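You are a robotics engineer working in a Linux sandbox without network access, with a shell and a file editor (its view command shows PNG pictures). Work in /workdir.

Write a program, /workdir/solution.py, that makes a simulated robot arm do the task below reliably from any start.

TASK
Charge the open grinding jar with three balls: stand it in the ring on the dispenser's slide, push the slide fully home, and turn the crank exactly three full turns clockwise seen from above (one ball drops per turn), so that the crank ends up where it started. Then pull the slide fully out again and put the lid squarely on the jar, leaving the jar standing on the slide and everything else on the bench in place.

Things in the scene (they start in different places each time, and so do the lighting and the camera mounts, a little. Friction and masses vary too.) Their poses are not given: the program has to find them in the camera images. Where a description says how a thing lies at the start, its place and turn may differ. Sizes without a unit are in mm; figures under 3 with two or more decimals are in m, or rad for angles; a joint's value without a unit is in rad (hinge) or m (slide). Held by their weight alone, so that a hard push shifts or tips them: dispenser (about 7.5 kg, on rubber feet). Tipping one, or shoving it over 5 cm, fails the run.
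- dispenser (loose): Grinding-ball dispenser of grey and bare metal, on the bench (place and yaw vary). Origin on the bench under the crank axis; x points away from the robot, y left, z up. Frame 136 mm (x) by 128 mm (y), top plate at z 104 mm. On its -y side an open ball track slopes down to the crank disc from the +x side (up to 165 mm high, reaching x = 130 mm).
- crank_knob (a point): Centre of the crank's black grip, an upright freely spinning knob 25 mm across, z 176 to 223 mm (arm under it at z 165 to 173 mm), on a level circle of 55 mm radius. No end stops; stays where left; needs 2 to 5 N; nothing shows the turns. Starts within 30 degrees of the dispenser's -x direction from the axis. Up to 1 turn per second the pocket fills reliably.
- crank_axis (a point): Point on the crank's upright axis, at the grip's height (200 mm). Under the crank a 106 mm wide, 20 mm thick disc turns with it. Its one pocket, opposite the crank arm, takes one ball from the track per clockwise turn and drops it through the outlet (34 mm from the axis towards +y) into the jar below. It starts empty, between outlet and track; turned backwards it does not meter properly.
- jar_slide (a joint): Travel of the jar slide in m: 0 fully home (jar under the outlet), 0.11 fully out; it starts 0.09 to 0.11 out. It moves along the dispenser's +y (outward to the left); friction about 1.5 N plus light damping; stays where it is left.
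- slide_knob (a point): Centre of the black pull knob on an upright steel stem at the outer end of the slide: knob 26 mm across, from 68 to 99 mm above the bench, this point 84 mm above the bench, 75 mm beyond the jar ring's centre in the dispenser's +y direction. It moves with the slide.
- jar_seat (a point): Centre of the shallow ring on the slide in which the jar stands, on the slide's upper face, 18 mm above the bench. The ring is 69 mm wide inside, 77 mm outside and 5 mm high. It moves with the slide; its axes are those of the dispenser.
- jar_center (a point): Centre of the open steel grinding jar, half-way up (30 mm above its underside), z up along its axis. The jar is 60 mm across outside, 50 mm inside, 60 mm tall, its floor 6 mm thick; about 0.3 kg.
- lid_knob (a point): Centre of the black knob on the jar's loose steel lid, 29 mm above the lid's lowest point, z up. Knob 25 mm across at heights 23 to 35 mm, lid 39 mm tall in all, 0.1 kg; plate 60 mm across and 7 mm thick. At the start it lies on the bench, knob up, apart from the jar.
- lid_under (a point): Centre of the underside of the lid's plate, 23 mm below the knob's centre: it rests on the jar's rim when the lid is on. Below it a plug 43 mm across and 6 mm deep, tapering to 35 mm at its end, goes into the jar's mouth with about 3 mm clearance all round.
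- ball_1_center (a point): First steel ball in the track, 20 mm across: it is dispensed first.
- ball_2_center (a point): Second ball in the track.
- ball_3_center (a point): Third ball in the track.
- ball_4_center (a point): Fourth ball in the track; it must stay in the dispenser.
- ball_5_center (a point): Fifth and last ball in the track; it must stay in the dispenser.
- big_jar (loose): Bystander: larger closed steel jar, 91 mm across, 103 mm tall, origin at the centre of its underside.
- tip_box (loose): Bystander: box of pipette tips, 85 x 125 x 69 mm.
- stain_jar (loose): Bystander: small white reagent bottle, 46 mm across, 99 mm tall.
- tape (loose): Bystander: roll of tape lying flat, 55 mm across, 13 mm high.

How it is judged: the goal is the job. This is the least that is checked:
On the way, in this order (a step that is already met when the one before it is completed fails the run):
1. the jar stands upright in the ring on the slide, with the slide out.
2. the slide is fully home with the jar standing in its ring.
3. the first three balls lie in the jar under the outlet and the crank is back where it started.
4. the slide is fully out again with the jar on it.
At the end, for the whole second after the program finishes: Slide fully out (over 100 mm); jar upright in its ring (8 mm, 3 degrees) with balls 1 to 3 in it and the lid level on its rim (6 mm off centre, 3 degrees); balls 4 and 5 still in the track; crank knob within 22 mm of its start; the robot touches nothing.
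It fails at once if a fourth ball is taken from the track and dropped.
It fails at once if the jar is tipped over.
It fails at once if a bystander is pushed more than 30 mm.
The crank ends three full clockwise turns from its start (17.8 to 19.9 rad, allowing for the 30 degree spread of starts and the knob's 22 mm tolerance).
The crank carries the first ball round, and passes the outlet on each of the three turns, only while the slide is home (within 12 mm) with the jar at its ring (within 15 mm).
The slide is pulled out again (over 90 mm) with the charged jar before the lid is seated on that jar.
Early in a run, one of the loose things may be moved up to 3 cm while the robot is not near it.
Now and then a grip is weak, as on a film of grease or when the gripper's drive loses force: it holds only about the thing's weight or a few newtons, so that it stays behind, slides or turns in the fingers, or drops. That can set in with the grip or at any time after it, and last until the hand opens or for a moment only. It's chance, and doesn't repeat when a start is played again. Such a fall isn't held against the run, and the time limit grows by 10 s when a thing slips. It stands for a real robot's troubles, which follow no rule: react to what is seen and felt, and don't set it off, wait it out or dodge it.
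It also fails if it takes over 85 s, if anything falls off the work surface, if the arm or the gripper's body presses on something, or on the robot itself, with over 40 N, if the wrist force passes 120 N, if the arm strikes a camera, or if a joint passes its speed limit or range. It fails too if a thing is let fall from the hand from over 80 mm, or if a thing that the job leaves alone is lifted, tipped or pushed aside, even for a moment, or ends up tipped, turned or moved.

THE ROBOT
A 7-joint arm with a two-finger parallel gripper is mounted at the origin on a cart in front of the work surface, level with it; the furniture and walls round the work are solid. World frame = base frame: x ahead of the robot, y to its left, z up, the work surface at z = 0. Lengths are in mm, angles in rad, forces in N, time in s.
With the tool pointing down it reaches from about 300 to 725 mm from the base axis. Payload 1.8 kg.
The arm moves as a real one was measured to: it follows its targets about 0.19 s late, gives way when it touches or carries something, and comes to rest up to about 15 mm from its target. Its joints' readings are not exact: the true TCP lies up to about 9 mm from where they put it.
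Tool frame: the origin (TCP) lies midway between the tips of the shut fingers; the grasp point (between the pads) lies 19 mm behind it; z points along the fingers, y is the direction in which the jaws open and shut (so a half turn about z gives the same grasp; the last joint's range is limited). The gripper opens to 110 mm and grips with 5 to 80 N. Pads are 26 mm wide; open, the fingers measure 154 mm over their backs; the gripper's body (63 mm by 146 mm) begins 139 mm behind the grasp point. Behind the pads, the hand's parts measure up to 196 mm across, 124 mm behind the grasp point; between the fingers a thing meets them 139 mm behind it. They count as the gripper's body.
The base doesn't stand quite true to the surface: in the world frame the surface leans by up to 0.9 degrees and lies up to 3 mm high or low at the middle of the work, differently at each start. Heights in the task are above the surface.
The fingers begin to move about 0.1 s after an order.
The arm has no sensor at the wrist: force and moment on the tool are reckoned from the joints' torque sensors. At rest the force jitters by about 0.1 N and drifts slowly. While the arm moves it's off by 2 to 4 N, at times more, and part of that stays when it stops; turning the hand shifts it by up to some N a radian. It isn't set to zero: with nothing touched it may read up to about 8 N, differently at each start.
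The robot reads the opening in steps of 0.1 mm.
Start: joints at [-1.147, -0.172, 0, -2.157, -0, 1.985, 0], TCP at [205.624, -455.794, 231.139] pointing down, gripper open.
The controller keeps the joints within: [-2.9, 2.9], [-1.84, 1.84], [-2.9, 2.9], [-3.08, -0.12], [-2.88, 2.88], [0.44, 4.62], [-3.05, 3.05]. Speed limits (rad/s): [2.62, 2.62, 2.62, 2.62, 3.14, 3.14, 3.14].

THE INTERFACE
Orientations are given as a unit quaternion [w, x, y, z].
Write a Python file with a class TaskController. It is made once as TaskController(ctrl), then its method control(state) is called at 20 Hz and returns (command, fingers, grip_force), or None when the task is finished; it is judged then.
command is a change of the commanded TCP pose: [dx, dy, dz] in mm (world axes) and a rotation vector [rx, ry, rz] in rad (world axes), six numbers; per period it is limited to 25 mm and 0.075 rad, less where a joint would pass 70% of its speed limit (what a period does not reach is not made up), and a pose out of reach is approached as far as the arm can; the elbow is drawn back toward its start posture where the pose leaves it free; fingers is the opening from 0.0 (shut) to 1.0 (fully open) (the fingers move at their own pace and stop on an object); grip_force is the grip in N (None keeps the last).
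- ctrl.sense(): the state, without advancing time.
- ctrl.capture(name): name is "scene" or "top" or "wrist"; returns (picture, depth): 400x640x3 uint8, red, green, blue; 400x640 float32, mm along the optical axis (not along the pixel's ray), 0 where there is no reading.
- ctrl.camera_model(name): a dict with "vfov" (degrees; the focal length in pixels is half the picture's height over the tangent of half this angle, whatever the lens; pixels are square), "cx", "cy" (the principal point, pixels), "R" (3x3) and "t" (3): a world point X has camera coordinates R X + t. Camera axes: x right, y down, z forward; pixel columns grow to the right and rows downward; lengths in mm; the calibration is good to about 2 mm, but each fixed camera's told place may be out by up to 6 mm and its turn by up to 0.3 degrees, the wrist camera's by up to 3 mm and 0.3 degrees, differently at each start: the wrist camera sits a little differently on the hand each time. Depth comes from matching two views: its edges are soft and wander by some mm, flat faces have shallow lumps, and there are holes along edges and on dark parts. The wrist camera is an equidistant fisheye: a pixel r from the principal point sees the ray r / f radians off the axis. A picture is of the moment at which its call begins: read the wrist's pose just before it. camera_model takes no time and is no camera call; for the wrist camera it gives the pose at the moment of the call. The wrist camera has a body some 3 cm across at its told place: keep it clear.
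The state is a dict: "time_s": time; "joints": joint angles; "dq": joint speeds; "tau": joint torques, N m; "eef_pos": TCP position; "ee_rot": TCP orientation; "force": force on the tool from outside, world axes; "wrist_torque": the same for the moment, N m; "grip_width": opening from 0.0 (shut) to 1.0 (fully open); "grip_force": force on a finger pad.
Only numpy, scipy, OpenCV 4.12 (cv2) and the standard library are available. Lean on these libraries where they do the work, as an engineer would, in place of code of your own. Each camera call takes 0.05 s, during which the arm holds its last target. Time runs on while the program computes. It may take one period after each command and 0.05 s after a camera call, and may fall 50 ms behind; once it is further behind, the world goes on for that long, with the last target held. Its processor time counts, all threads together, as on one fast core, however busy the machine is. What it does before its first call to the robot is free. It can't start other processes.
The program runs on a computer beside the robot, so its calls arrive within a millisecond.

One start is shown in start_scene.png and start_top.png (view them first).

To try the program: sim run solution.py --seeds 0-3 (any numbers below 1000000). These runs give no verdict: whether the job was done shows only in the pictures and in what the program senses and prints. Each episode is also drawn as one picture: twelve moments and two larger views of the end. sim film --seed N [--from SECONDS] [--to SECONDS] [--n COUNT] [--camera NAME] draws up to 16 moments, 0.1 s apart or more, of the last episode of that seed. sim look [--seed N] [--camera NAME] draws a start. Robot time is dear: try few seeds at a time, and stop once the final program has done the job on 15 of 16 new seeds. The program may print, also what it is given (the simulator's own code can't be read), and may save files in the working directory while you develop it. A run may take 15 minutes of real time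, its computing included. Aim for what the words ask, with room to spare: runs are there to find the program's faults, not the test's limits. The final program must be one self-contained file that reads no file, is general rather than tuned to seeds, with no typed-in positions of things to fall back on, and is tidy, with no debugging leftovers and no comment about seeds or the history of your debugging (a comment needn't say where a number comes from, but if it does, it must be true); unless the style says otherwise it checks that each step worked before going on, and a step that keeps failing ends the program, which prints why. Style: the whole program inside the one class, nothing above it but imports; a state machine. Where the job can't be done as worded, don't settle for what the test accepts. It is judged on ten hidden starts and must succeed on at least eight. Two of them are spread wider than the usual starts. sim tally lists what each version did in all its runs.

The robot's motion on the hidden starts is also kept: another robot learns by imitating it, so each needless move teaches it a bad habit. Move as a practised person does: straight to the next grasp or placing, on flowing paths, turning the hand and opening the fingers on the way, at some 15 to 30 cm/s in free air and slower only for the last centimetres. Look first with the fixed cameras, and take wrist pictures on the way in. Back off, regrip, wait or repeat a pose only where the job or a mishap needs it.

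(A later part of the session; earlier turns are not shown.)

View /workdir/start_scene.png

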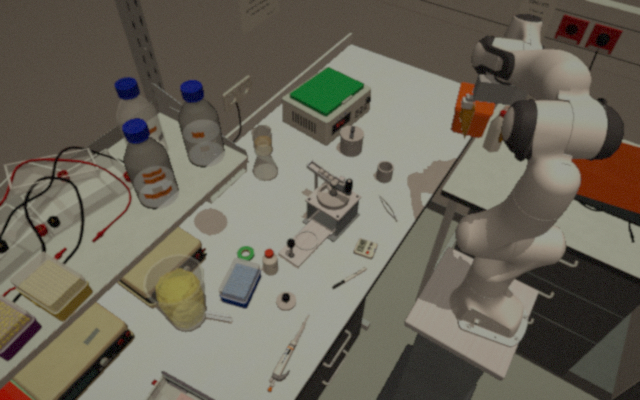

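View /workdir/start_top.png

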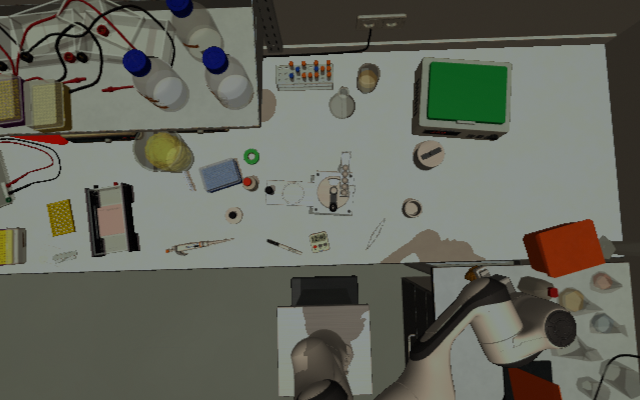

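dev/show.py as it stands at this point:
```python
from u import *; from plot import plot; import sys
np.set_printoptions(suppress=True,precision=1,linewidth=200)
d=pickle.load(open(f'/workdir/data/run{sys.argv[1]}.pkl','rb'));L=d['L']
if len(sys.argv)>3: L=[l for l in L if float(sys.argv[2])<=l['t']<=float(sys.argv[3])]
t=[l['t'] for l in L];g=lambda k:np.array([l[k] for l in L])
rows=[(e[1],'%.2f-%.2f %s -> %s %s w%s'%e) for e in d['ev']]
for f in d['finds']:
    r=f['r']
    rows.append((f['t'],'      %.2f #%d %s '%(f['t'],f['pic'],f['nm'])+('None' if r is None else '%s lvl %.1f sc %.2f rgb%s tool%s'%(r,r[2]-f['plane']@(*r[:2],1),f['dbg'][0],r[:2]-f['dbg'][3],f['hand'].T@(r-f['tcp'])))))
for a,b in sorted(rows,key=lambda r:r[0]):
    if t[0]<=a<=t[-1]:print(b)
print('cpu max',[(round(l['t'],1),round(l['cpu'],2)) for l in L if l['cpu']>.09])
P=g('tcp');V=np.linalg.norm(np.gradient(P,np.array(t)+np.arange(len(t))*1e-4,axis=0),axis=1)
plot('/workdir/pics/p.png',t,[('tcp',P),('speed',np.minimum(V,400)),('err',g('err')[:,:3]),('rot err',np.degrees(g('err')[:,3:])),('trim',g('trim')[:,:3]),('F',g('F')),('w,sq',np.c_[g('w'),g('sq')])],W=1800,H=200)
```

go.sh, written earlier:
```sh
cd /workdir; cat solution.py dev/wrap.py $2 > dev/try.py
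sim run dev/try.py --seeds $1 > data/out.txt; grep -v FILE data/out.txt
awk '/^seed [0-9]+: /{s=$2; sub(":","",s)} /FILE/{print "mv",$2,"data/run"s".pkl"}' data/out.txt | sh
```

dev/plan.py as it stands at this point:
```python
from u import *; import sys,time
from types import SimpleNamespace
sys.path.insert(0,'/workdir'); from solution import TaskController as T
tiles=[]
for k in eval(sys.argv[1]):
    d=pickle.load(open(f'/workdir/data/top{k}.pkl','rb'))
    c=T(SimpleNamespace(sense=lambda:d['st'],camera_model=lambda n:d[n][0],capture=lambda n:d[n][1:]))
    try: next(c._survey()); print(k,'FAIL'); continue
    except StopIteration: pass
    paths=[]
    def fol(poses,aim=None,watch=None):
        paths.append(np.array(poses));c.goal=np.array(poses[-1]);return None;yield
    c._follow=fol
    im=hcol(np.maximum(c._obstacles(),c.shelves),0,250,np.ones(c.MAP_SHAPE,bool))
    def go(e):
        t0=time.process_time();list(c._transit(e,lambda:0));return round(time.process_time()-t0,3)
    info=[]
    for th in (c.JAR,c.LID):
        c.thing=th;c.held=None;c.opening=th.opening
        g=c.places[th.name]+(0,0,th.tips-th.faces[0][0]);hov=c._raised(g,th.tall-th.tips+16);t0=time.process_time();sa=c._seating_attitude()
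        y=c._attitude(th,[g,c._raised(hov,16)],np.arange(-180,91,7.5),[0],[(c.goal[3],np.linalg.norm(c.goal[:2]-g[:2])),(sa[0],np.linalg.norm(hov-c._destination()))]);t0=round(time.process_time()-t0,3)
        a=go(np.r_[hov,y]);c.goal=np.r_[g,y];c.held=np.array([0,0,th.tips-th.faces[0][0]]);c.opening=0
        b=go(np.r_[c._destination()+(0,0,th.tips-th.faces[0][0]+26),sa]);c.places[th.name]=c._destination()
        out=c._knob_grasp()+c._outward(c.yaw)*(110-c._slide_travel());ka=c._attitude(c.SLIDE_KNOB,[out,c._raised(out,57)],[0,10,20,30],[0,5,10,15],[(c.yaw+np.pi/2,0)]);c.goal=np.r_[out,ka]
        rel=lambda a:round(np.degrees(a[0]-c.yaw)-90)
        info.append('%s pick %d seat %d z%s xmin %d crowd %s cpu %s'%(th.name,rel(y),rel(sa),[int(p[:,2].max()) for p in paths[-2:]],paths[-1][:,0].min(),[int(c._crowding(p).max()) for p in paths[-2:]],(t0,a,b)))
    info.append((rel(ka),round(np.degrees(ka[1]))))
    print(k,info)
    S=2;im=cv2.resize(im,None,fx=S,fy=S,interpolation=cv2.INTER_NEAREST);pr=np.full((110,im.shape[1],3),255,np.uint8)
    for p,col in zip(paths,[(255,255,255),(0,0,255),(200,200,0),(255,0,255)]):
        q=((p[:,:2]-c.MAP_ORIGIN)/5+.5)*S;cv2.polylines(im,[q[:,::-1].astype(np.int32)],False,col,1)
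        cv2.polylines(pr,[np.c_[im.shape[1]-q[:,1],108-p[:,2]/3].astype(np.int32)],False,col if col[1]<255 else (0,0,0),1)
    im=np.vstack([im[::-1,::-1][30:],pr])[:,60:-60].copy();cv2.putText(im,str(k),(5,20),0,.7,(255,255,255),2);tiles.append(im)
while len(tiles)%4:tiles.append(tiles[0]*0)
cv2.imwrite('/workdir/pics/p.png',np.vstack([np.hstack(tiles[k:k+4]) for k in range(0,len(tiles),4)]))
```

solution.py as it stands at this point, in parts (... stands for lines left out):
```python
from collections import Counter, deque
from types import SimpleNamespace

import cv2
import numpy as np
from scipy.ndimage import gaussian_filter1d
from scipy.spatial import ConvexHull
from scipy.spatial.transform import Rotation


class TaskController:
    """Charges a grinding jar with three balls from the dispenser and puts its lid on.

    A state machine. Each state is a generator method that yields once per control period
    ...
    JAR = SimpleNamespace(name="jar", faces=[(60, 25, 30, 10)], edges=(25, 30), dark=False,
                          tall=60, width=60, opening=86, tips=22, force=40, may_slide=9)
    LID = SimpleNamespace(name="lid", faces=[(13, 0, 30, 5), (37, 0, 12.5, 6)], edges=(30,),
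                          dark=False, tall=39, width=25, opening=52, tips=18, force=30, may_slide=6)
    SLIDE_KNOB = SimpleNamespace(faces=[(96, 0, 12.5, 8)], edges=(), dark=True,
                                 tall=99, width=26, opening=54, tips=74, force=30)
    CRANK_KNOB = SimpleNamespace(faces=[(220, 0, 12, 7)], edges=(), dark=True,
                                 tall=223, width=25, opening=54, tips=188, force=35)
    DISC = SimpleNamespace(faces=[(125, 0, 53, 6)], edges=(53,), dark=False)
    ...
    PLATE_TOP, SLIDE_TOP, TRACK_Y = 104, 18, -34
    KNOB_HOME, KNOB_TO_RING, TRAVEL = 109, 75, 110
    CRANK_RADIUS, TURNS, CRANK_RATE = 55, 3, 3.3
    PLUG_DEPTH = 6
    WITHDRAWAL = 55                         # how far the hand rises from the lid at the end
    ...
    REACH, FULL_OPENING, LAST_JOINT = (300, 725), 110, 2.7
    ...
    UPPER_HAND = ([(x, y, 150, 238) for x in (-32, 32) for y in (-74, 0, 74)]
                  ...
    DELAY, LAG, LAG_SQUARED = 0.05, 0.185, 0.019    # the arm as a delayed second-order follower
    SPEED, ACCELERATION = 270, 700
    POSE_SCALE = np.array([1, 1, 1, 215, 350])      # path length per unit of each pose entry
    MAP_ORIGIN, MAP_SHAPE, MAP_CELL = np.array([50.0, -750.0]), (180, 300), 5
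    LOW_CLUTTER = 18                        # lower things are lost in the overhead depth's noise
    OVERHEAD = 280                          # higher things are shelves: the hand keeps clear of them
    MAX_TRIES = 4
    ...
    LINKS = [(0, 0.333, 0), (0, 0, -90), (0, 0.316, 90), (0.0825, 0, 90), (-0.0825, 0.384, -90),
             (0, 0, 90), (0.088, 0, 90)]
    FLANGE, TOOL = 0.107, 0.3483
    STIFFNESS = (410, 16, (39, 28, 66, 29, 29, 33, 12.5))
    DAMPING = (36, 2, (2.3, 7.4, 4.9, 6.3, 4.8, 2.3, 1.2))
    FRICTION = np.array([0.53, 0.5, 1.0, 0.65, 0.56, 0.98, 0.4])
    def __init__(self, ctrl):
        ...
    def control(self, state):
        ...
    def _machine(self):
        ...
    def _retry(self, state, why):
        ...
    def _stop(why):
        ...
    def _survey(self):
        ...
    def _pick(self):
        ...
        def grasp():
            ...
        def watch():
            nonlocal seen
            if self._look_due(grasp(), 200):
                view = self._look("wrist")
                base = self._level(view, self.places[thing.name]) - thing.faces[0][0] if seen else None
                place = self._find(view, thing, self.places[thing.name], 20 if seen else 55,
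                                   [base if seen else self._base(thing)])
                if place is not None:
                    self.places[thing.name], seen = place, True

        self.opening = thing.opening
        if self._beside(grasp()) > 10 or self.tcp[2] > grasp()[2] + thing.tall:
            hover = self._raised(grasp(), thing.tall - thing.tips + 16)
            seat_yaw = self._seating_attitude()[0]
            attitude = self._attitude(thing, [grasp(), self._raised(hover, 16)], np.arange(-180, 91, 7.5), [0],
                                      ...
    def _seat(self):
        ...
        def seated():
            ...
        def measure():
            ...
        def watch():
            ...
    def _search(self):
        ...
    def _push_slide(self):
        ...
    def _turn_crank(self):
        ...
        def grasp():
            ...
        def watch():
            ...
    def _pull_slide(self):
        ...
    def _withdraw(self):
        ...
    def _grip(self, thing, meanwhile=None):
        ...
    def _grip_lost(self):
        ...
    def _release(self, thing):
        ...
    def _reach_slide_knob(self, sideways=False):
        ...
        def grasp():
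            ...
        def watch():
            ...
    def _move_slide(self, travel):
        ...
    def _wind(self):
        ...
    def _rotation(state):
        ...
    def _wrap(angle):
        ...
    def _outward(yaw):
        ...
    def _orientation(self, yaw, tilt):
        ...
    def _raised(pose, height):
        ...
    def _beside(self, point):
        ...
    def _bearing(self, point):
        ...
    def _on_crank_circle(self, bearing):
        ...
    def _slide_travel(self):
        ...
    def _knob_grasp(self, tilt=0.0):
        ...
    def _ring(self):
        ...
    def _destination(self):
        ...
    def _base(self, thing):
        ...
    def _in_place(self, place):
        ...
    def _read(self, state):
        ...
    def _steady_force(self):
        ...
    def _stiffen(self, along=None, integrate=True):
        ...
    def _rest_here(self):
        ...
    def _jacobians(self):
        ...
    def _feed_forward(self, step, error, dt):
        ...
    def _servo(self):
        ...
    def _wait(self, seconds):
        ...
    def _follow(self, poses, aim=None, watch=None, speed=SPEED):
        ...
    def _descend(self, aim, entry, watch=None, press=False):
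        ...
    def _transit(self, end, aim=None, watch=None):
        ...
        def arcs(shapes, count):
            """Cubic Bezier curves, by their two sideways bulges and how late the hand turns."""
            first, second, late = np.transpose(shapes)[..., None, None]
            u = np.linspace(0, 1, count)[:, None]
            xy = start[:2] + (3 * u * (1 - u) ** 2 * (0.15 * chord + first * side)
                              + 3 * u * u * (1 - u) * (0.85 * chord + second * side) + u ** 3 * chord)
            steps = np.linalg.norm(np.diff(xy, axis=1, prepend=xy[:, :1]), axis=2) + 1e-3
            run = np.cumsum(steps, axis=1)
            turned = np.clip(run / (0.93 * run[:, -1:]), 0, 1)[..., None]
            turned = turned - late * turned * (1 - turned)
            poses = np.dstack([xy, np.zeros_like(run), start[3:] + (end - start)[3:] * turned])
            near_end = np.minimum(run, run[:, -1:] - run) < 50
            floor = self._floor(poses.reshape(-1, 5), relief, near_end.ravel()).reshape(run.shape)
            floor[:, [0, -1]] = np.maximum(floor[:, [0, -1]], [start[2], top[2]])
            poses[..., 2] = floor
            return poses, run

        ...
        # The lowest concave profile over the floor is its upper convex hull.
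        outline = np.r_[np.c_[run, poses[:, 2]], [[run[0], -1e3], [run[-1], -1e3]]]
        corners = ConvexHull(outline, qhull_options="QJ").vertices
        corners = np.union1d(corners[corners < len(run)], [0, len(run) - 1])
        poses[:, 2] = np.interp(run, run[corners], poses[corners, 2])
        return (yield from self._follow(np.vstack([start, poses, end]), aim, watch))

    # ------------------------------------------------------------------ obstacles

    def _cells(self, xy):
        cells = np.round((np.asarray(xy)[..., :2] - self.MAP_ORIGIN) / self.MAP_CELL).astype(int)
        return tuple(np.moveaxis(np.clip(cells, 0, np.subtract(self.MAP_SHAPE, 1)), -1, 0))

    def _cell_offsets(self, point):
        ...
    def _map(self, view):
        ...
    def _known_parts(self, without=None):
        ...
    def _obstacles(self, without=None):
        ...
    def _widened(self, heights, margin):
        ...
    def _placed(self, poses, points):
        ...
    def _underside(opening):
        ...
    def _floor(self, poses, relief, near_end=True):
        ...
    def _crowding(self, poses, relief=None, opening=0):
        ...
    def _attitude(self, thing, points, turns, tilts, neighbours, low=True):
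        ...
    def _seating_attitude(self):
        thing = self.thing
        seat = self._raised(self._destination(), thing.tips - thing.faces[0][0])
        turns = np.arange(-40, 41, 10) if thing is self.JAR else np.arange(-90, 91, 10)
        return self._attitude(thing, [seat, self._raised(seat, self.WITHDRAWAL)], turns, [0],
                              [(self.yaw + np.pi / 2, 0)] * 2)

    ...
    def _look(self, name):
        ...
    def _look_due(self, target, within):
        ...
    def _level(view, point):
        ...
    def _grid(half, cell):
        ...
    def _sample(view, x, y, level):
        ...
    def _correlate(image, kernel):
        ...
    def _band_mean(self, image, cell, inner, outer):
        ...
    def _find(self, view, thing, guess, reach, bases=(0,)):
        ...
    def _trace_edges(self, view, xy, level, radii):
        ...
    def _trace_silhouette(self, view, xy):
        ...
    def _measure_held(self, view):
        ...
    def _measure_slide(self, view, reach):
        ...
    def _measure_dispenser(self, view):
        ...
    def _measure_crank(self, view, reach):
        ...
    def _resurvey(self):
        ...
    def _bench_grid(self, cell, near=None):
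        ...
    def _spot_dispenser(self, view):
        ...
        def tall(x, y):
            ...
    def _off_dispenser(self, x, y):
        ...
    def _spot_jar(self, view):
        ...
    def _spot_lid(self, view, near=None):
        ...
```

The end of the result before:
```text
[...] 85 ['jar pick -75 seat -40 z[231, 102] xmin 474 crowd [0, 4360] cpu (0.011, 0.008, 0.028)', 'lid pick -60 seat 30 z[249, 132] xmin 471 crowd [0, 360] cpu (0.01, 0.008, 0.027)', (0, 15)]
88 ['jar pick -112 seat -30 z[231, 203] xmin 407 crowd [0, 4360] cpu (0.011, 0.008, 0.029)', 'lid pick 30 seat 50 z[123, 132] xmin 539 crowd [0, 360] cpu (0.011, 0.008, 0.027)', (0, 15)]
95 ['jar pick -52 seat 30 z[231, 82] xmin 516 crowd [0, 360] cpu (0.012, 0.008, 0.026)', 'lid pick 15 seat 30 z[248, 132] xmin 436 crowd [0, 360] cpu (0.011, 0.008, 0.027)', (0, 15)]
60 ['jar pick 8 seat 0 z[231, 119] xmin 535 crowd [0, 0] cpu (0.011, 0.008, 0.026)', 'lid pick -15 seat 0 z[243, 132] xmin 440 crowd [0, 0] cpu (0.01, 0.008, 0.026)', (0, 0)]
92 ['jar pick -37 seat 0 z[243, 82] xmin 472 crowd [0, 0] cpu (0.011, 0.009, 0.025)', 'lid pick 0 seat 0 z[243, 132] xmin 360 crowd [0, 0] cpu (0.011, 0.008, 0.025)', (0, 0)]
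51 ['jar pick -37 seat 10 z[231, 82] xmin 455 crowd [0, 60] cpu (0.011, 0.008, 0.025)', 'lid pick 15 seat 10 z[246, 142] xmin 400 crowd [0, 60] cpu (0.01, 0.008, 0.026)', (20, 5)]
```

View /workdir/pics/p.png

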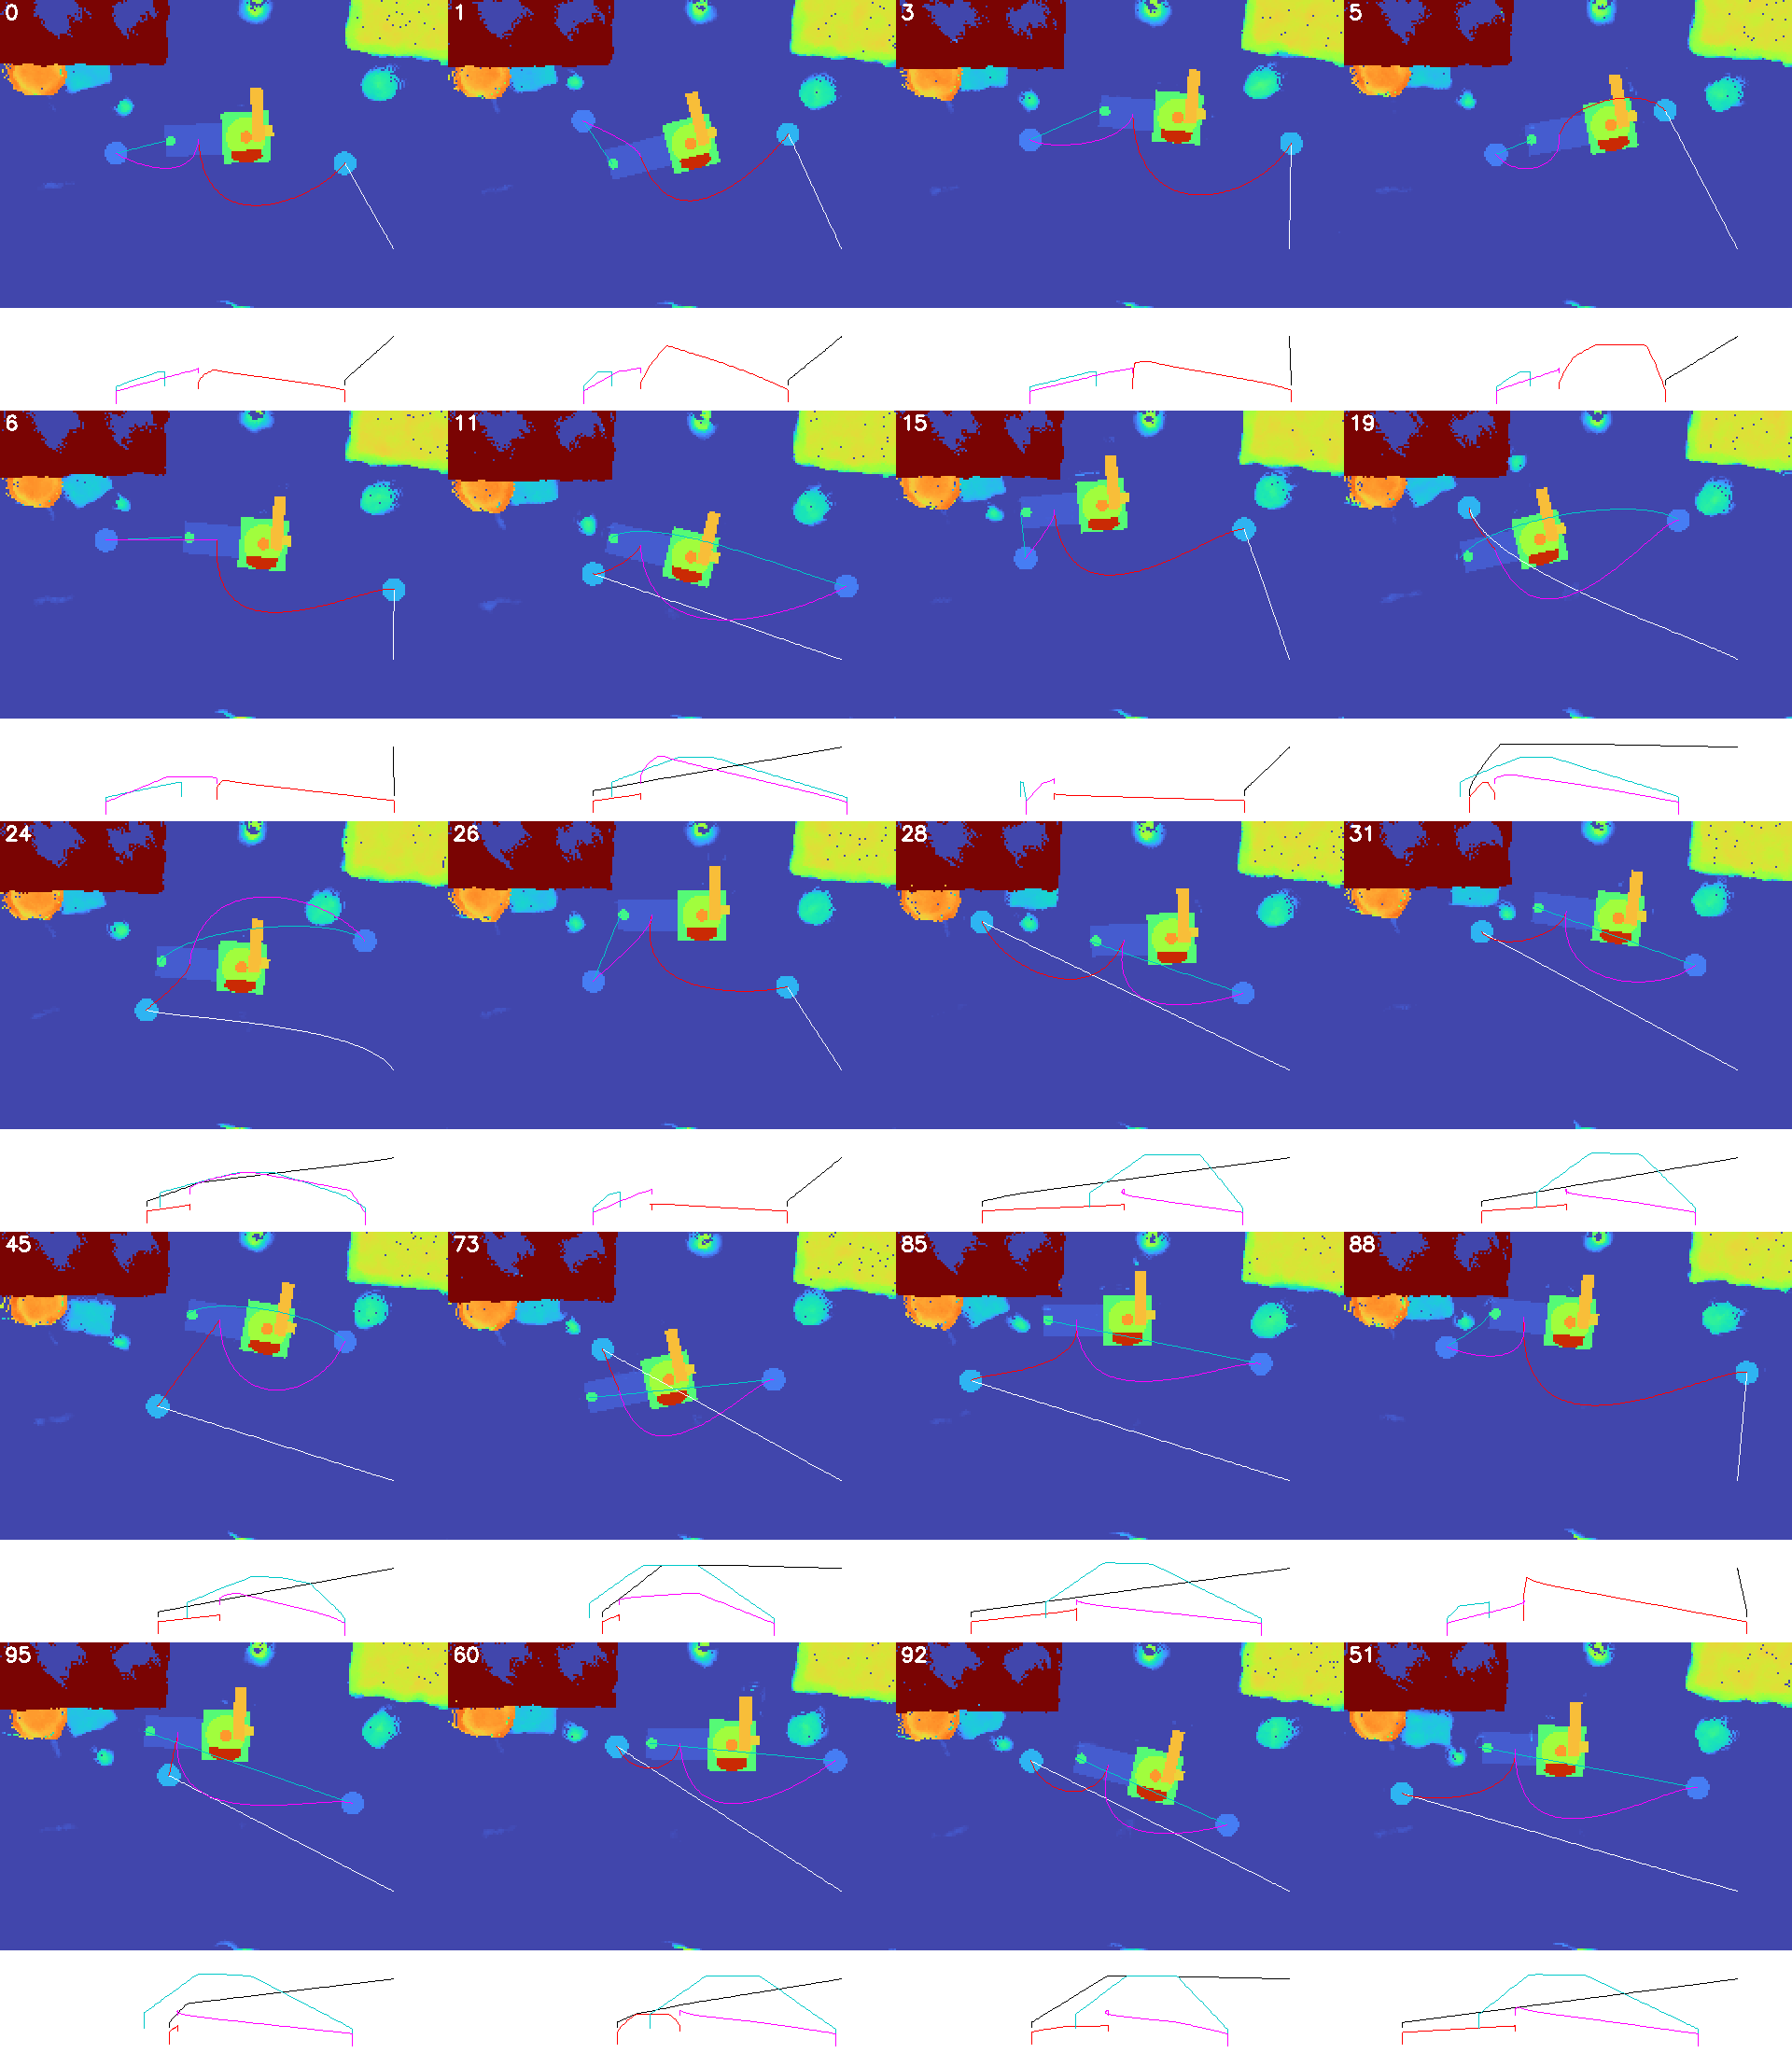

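```bash
cd /workdir; cat > dev/ed.py <<'E'
s=open('/workdir/solution.py').read()
def rep(a,b):
    global s
    assert s.count(a)>=1,a
    s=s.replace(a,b)
def sec(a,b,new):
    global s
    i=s.index(a);j=s.index(b,i);s=s[:i]+new+s[j:]
def save(): open('/workdir/solution.py','w').write(s)
E
cat > /tmp/e.py <<'E'
exec(open('/workdir/dev/ed.py').read())
rep("from scipy.spatial import ConvexHull\n","")
sec("            poses[..., 2] = floor\n","    # ------------------------------------------------------------------ obstacles",'''            # The lowest concave profile: the envelope of the straight lines that rest on the floor.
            lines = np.tan(np.radians(np.linspace(-78, 78, 53)))[:, None, None] * run
            poses[..., 2] = (lines + (floor - lines).max(axis=2, keepdims=True)).min(axis=0)
            return poses

        bulges = np.array([-0.7, -0.55, -0.4, -0.27, -0.14, 0, 0.14, 0.27, 0.4, 0.55, 0.7])
        shapes = np.array([(a, b, late) for a in bulges for b in bulges for late in (0, 1, -1) if a * b >= 0])
        poses = arcs(shapes, 36)
        z, radius = poses[..., 2], np.linalg.norm(poses[..., :2], axis=2)
        length = np.linalg.norm(np.diff(poses[..., :3], axis=1), axis=2).sum(axis=1) + z[:, 0] + z[:, -1]
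        cramped = np.maximum(self.REACH[0] + 25 - radius, radius - self.REACH[1] + 20).clip(0).max(axis=1)
        cost = (length + (self.held is not None) * (z.max(axis=1) + 2 * z.mean(axis=1)) + 10 * cramped
                + 5 * np.abs(shapes[:, 2]) + 0.5 * self._crowding(poses[:, 1:-1]).max(axis=1))
        path = arcs(shapes[[cost.argmin()]], 106)[0]
        return (yield from self._follow(np.vstack([start, path, end]), aim, watch))

''')
rep("np.arange(-40, 41, 10) if thing is self.JAR else np.arange(-90, 91, 10)","np.arange(0, 41 if thing is self.JAR else 91, 10)")
rep("[grasp(), self._raised(hover, 16)]","[grasp(), self._raised(hover, 30)]")
save()
E
python3 /tmp/e.py; sed -i 's/_raised(hov,16)/_raised(hov,30)/' dev/plan.py; OMP_NUM_THREADS=1 python3 dev/plan.py "[0,1,3,5,6,11,15,19,24,26,28,31,45,73,85,88,95,60,92,51]"; bash dev/go.sh 0; python3 dev/show.py 0
```

View /workdir/pics/p.png

```text
0 ['jar pick -90 seat 0 z[231, 124] xmin 323 crowd [0, 0] cpu (0.01, 0.028, 0.032)', 'lid pick 0 seat 0 z[119, 132] xmin 422 crowd [0, 0] cpu (0.01, 0.031, 0.033)', (0, 0)]
1 ['jar pick -90 seat 0 z[231, 203] xmin 334 crowd [0, 0] cpu (0.01, 0.026, 0.03)', 'lid pick -15 seat 0 z[119, 131] xmin 452 crowd [0, 0] cpu (0.01, 0.028, 0.027)', (0, 0)]
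3 ['jar pick -90 seat 0 z[231, 153] xmin 353 crowd [0, 0] cpu (0.011, 0.03, 0.031)', 'lid pick 0 seat 0 z[119, 131] xmin 491 crowd [0, 0] cpu (0.011, 0.03, 0.033)', (0, 0)]
5 ['jar pick -30 seat 0 z[231, 222] xmin 511 crowd [0, 0] cpu (0.01, 0.027, 0.031)', 'lid pick 0 seat 0 z[119, 131] xmin 423 crowd [0, 0] cpu (0.009, 0.029, 0.032)', (0, 0)]
6 ['jar pick -105 seat 0 z[231, 124] xmin 331 crowd [0, 0] cpu (0.01, 0.027, 0.031)', 'lid pick 0 seat 0 z[119, 131] xmin 452 crowd [0, 0] cpu (0.01, 0.028, 0.03)', (0, 0)]
11 ['jar pick -75 seat 0 z[231, 81] xmin 434 crowd [0, 0] cpu (0.01, 0.024, 0.027)', 'lid pick 0 seat 0 z[200, 132] xmin 402 crowd [0, 0] cpu (0.009, 0.025, 0.026)', (0, 0)]
15 ['jar pick -90 seat 20 z[231, 82] xmin 431 crowd [0, 0] cpu (0.01, 0.025, 0.029)', 'lid pick 15 seat 40 z[120, 132] xmin 477 crowd [0, 360] cpu (0.01, 0.026, 0.029)', (0, 5)]
19 ['jar pick 60 seat 0 z[243, 81] xmin 499 crowd [0, 0] cpu (0.01, 0.028, 0.03)', 'lid pick 0 seat 0 z[200, 142] xmin 367 crowd [0, 0] cpu (0.009, 0.027, 0.03)', (0, 0)]
24 ['jar pick -37 seat 0 z[231, 81] xmin 366 crowd [0, 0] cpu (0.01, 0.024, 0.029)', 'lid pick 0 seat 0 z[200, 145] xmin 491 crowd [0, 0] cpu (0.009, 0.026, 0.029)', (0, 0)]
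26 ['jar pick -90 seat 0 z[231, 93] xmin 417 crowd [0, 0] cpu (0.01, 0.026, 0.027)', 'lid pick 0 seat 0 z[121, 131] xmin 444 crowd [0, 0] cpu (0.009, 0.027, 0.029)', (0, 10)]
28 ['jar pick -15 seat 0 z[231, 141] xmin 469 crowd [1360, 1360] cpu (0.01, 0.027, 0.029)', 'lid pick 0 seat 0 z[119, 131] xmin 394 crowd [0, 0] cpu (0.01, 0.027, 0.028)', (0, 0)]
31 ['jar pick -90 seat 0 z[231, 81] xmin 551 crowd [60, 0] cpu (0.01, 0.024, 0.028)', 'lid pick 0 seat 0 z[122, 131] xmin 444 crowd [0, 0] cpu (0.009, 0.026, 0.031)', (0, 10)]
45 ['jar pick -45 seat 0 z[231, 81] xmin 405 crowd [0, 0] cpu (0.011, 0.03, 0.034)', 'lid pick 45 seat 0 z[208, 153] xmin 449 crowd [0, 0] cpu (0.01, 0.029, 0.034)', (0, 10)]
73 ['jar pick -60 seat 0 z[243, 81] xmin 445 crowd [0, 0] cpu (0.01, 0.027, 0.031)', 'lid pick 0 seat 0 z[200, 153] xmin 325 crowd [0, 0] cpu (0.01, 0.028, 0.03)', (0, 0)]
85 ['jar pick -15 seat 40 z[231, 82] xmin 470 crowd [0, 60] cpu (0.01, 0.025, 0.027)', 'lid pick -60 seat 30 z[123, 132] xmin 473 crowd [0, 360] cpu (0.009, 0.025, 0.028)', (0, 15)]
88 ['jar pick -82 seat 40 z[231, 84] xmin 407 crowd [0, 1360] cpu (0.01, 0.027, 0.03)', 'lid pick 30 seat 50 z[123, 131] xmin 544 crowd [0, 1360] cpu (0.01, 0.026, 0.029)', (0, 15)]
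95 ['jar pick -52 seat 30 z[231, 81] xmin 516 crowd [0, 360] cpu (0.01, 0.027, 0.032)', 'lid pick 15 seat 30 z[123, 131] xmin 437 crowd [0, 360] cpu (0.01, 0.028, 0.03)', (0, 15)]
60 ['jar pick 8 seat 0 z[231, 141] xmin 536 crowd [0, 0] cpu (0.009, 0.025, 0.027)', 'lid pick -15 seat 0 z[200, 132] xmin 440 crowd [0, 0] cpu (0.009, 0.025, 0.027)', (0, 0)]
92 ['jar pick -37 seat 0 z[231, 82] xmin 469 crowd [0, 0] cpu (0.01, 0.027, 0.029)', 'lid pick 0 seat 0 z[153, 131] xmin 360 crowd [0, 0] cpu (0.009, 0.026, 0.028)', (0, 0)]
51 ['jar pick -37 seat 10 z[231, 82] xmin 456 crowd [0, 60] cpu (0.011, 0.027, 0.03)', 'lid pick 15 seat 10 z[120, 142] xmin 400 crowd [0, 60] cpu (0.011, 0.026, 0.029)', (20, 5)]
seed 0: stopped at 30.34 s: the program stopped with an error, or used up its computing time (30.34 s, 0.44 s of it while the program computed)
  peaks (forces smoothed over 0.04 s; joint_speed as a share of its limit): {'wrist_N': 9.9, 'joint_speed': 0.37}
  printed:
    Traceback (most recent call last):
      File "/workdir/dev/try.py", line 1128, in control
    OSError: [Errno 27] File too large
    Done: the jar is charged and closed.
seed 0 drawn, picture: /workdir/pics/film_42_0.png
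1 run
0.00-0.05 survey -> pick [ 205.9 -456.3  232. ] w109.9
      1.06 #1 JAR [ 425.1 -338.    56.3] lvl 56.2 sc 0.61 rgb[2.5 1.5] tool[  46.7 -176.3  183.8]
      1.41 #2 JAR [ 425.  -338.8   57.3] lvl 56.2 sc 0.68 rgb[0.  2.5] tool[  70.  -107.9  180. ]
      1.76 #3 JAR [ 427.  -338.6   58.8] lvl 56.6 sc 0.68 rgb[0.  2.5] tool[ 61.2 -56.6 127.3]
      2.11 #4 JAR [ 428.9 -338.4   61.4] lvl 58.3 sc 0.75 rgb[-1.5  0.5] tool[ 33.4 -20.8  64.4]
0.05-2.21 pick/transit -> None [ 416.7 -344.6   99.8] w86.0
2.21-3.01 pick/descend -> arrived [ 427.6 -336.7   23. ] w86.0
3.01-3.32 pick/grip -> True [ 426.7 -336.8   20.6] w57.9
0.05-3.32 pick -> seat [ 426.7 -336.8   20.6] w57.9
      3.77 #6 JAR [ 431.6 -337.2   72.6] lvl 68.6 sc 0.62 rgb[-3.   0.5] tool[  4.9   1.1 -42.8]
      4.12 #7 JAR [ 448.  -312.2  126.5] lvl 122.6 sc 0.60 rgb[-2.  0.] tool[  5.    0.6 -43.1]
      5.37 #8 JAR [ 591.2 -110.   247.7] lvl 242.0 sc 0.59 rgb[-1.  -1.5] tool[  5.4   0.  -43.1]
      5.37 #8 SLIDE_KNOB [497.5 128.5  97.7] lvl 96.0 sc 0.59 rgb[0. 0.] tool[ 168.9 -198.1  105.9]
      5.72 #9 JAR [587.  -48.6 261.1] lvl 255.0 sc 0.61 rgb[-1.  -1.5] tool[  4.9   0.1 -43. ]
      5.72 #9 SLIDE_KNOB [498.5 129.5  98.8] lvl 96.0 sc 0.64 rgb[0. 0.] tool[ 158.6 -129.   117. ]
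      6.07 #10 JAR [545.6   7.5 239. ] lvl 232.8 sc 0.59 rgb[ 0. -2.] tool[  4.9   0.1 -43. ]
      6.07 #10 SLIDE_KNOB [498.5 130.3 100.1] lvl 96.0 sc 0.77 rgb[ 0.  -1.2] tool[130.5 -47.9  93.1]
      6.42 #11 JAR [512.8  38.6 161.7] lvl 155.3 sc 0.61 rgb[ 0. -2.] tool[  4.9   0.  -43.1]
      6.42 #11 SLIDE_KNOB [496.5 135.3 101.2] lvl 96.0 sc 0.74 rgb[-0. -1.] tool[103.5 -10.9  15.7]
3.32-6.47 seat/transit -> None [506.5  41.5  95.4] w57.9
      6.77 #12 JAR [501.2  59.4 106.4] lvl 99.8 sc 0.64 rgb[ 0. -2.] tool[  4.9   0.  -43. ]
      6.77 #12 SLIDE_KNOB [495.8 137.6 101.9] lvl 96.0 sc 0.81 rgb[-0.7  0.3] tool[ 83.3   0.1 -39.4]
6.47-7.52 seat/descend -> touched [501.8  56.8  41.4] w57.9
      7.57 #13 JAR [500.9  62.6  84.4] lvl 77.9 sc 0.64 rgb[ 0.  -1.5] tool[  5.5   0.  -43.1]
      7.57 #13 SLIDE_KNOB [495.4 138.6 102. ] lvl 96.0 sc 0.78 rgb[-1.4  0. ] tool[ 81.5  -0.7 -61.4]
7.57-7.77 seat/release -> None [502.6  56.6  41.7] w79.1
3.32-7.77 seat -> push_slide [502.6  56.6  41.7] w79.1
      8.52 #14 JAR [502.5  61.6  85. ] lvl 77.2 sc 0.67 rgb[ 0.5 -3.5] tool[-65.9  -0.3  -9.3]
8.52-8.57 push_slide/descend -> arrived [496.5 138.8  80.7] w86.0
8.57-8.92 move_slide/grip -> True [497.3 138.2  82.4] w22.3
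      9.02 #15 SLIDE_KNOB [496.5 137.7 103.4] lvl 96.0 sc 0.45 rgb[ 1.  -2.4] tool[ -0.7  -0.5 -21.1]
9.02-9.12 move_slide/release -> None [496.9 137.9  82.7] w45.2
8.57-9.12 move_slide -> False [496.9 137.9  82.7] w45.2
7.77-9.12 push_slide -> push_slide [496.9 137.9  82.7] w45.2
9.12-9.12 push_slide/descend -> arrived [496.9 137.9  82.7] w45.2
9.12-9.42 move_slide/grip -> True [497.3 137.   83.8] w22.3
      9.52 #16 SLIDE_KNOB [496.5 137.5 103.4] lvl 96.0 sc 0.48 rgb[ 1.5 -3.2] tool[  0.3  -0.6 -19.6]
9.52-9.62 move_slide/release -> None [497.3 136.9  83.7] w45.2
9.12-9.62 move_slide -> False [497.3 136.9  83.7] w45.2
9.12-9.62 push_slide -> push_slide [497.3 136.9  83.7] w45.2
9.62-9.62 push_slide/descend -> arrived [497.3 136.9  83.7] w45.2
9.62-9.92 move_slide/grip -> True [497.5 136.1  83.7] w22.3
      10.02 #17 SLIDE_KNOB [496.7 137.6 103.4] lvl 96.0 sc 0.51 rgb[ 1.7 -2.9] tool[  1.5  -0.6 -19.7]
10.02-10.12 move_slide/release -> None [497.5 135.9  83.7] w45.2
9.62-10.12 move_slide -> False [497.5 135.9  83.7] w45.2
9.62-10.12 push_slide -> push_slide [497.5 135.9  83.7] w45.2
10.12-10.12 push_slide/descend -> arrived [497.5 135.9  83.7] w45.2
10.12-10.42 move_slide/grip -> True [497.6 135.3  83.6] w22.3
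      10.52 #18 SLIDE_KNOB [496.7 137.6 103.4] lvl 96.0 sc 0.51 rgb[ 0. -3.] tool[  2.2  -0.6 -19.8]
10.52-10.62 move_slide/release -> None [497.6 135.2  83.6] w45.2
10.12-10.62 move_slide -> False [497.6 135.2  83.6] w45.2
10.12-10.62 push_slide -> stopped [497.6 135.2  83.6] w45.2
cpu max [(0.1, 0.2), (3.1, 0.1)]
sh: line 1: syntax error near unexpected token `('
sh: line 1: `mv print('FILE',fn); data/run0.pkl'
```

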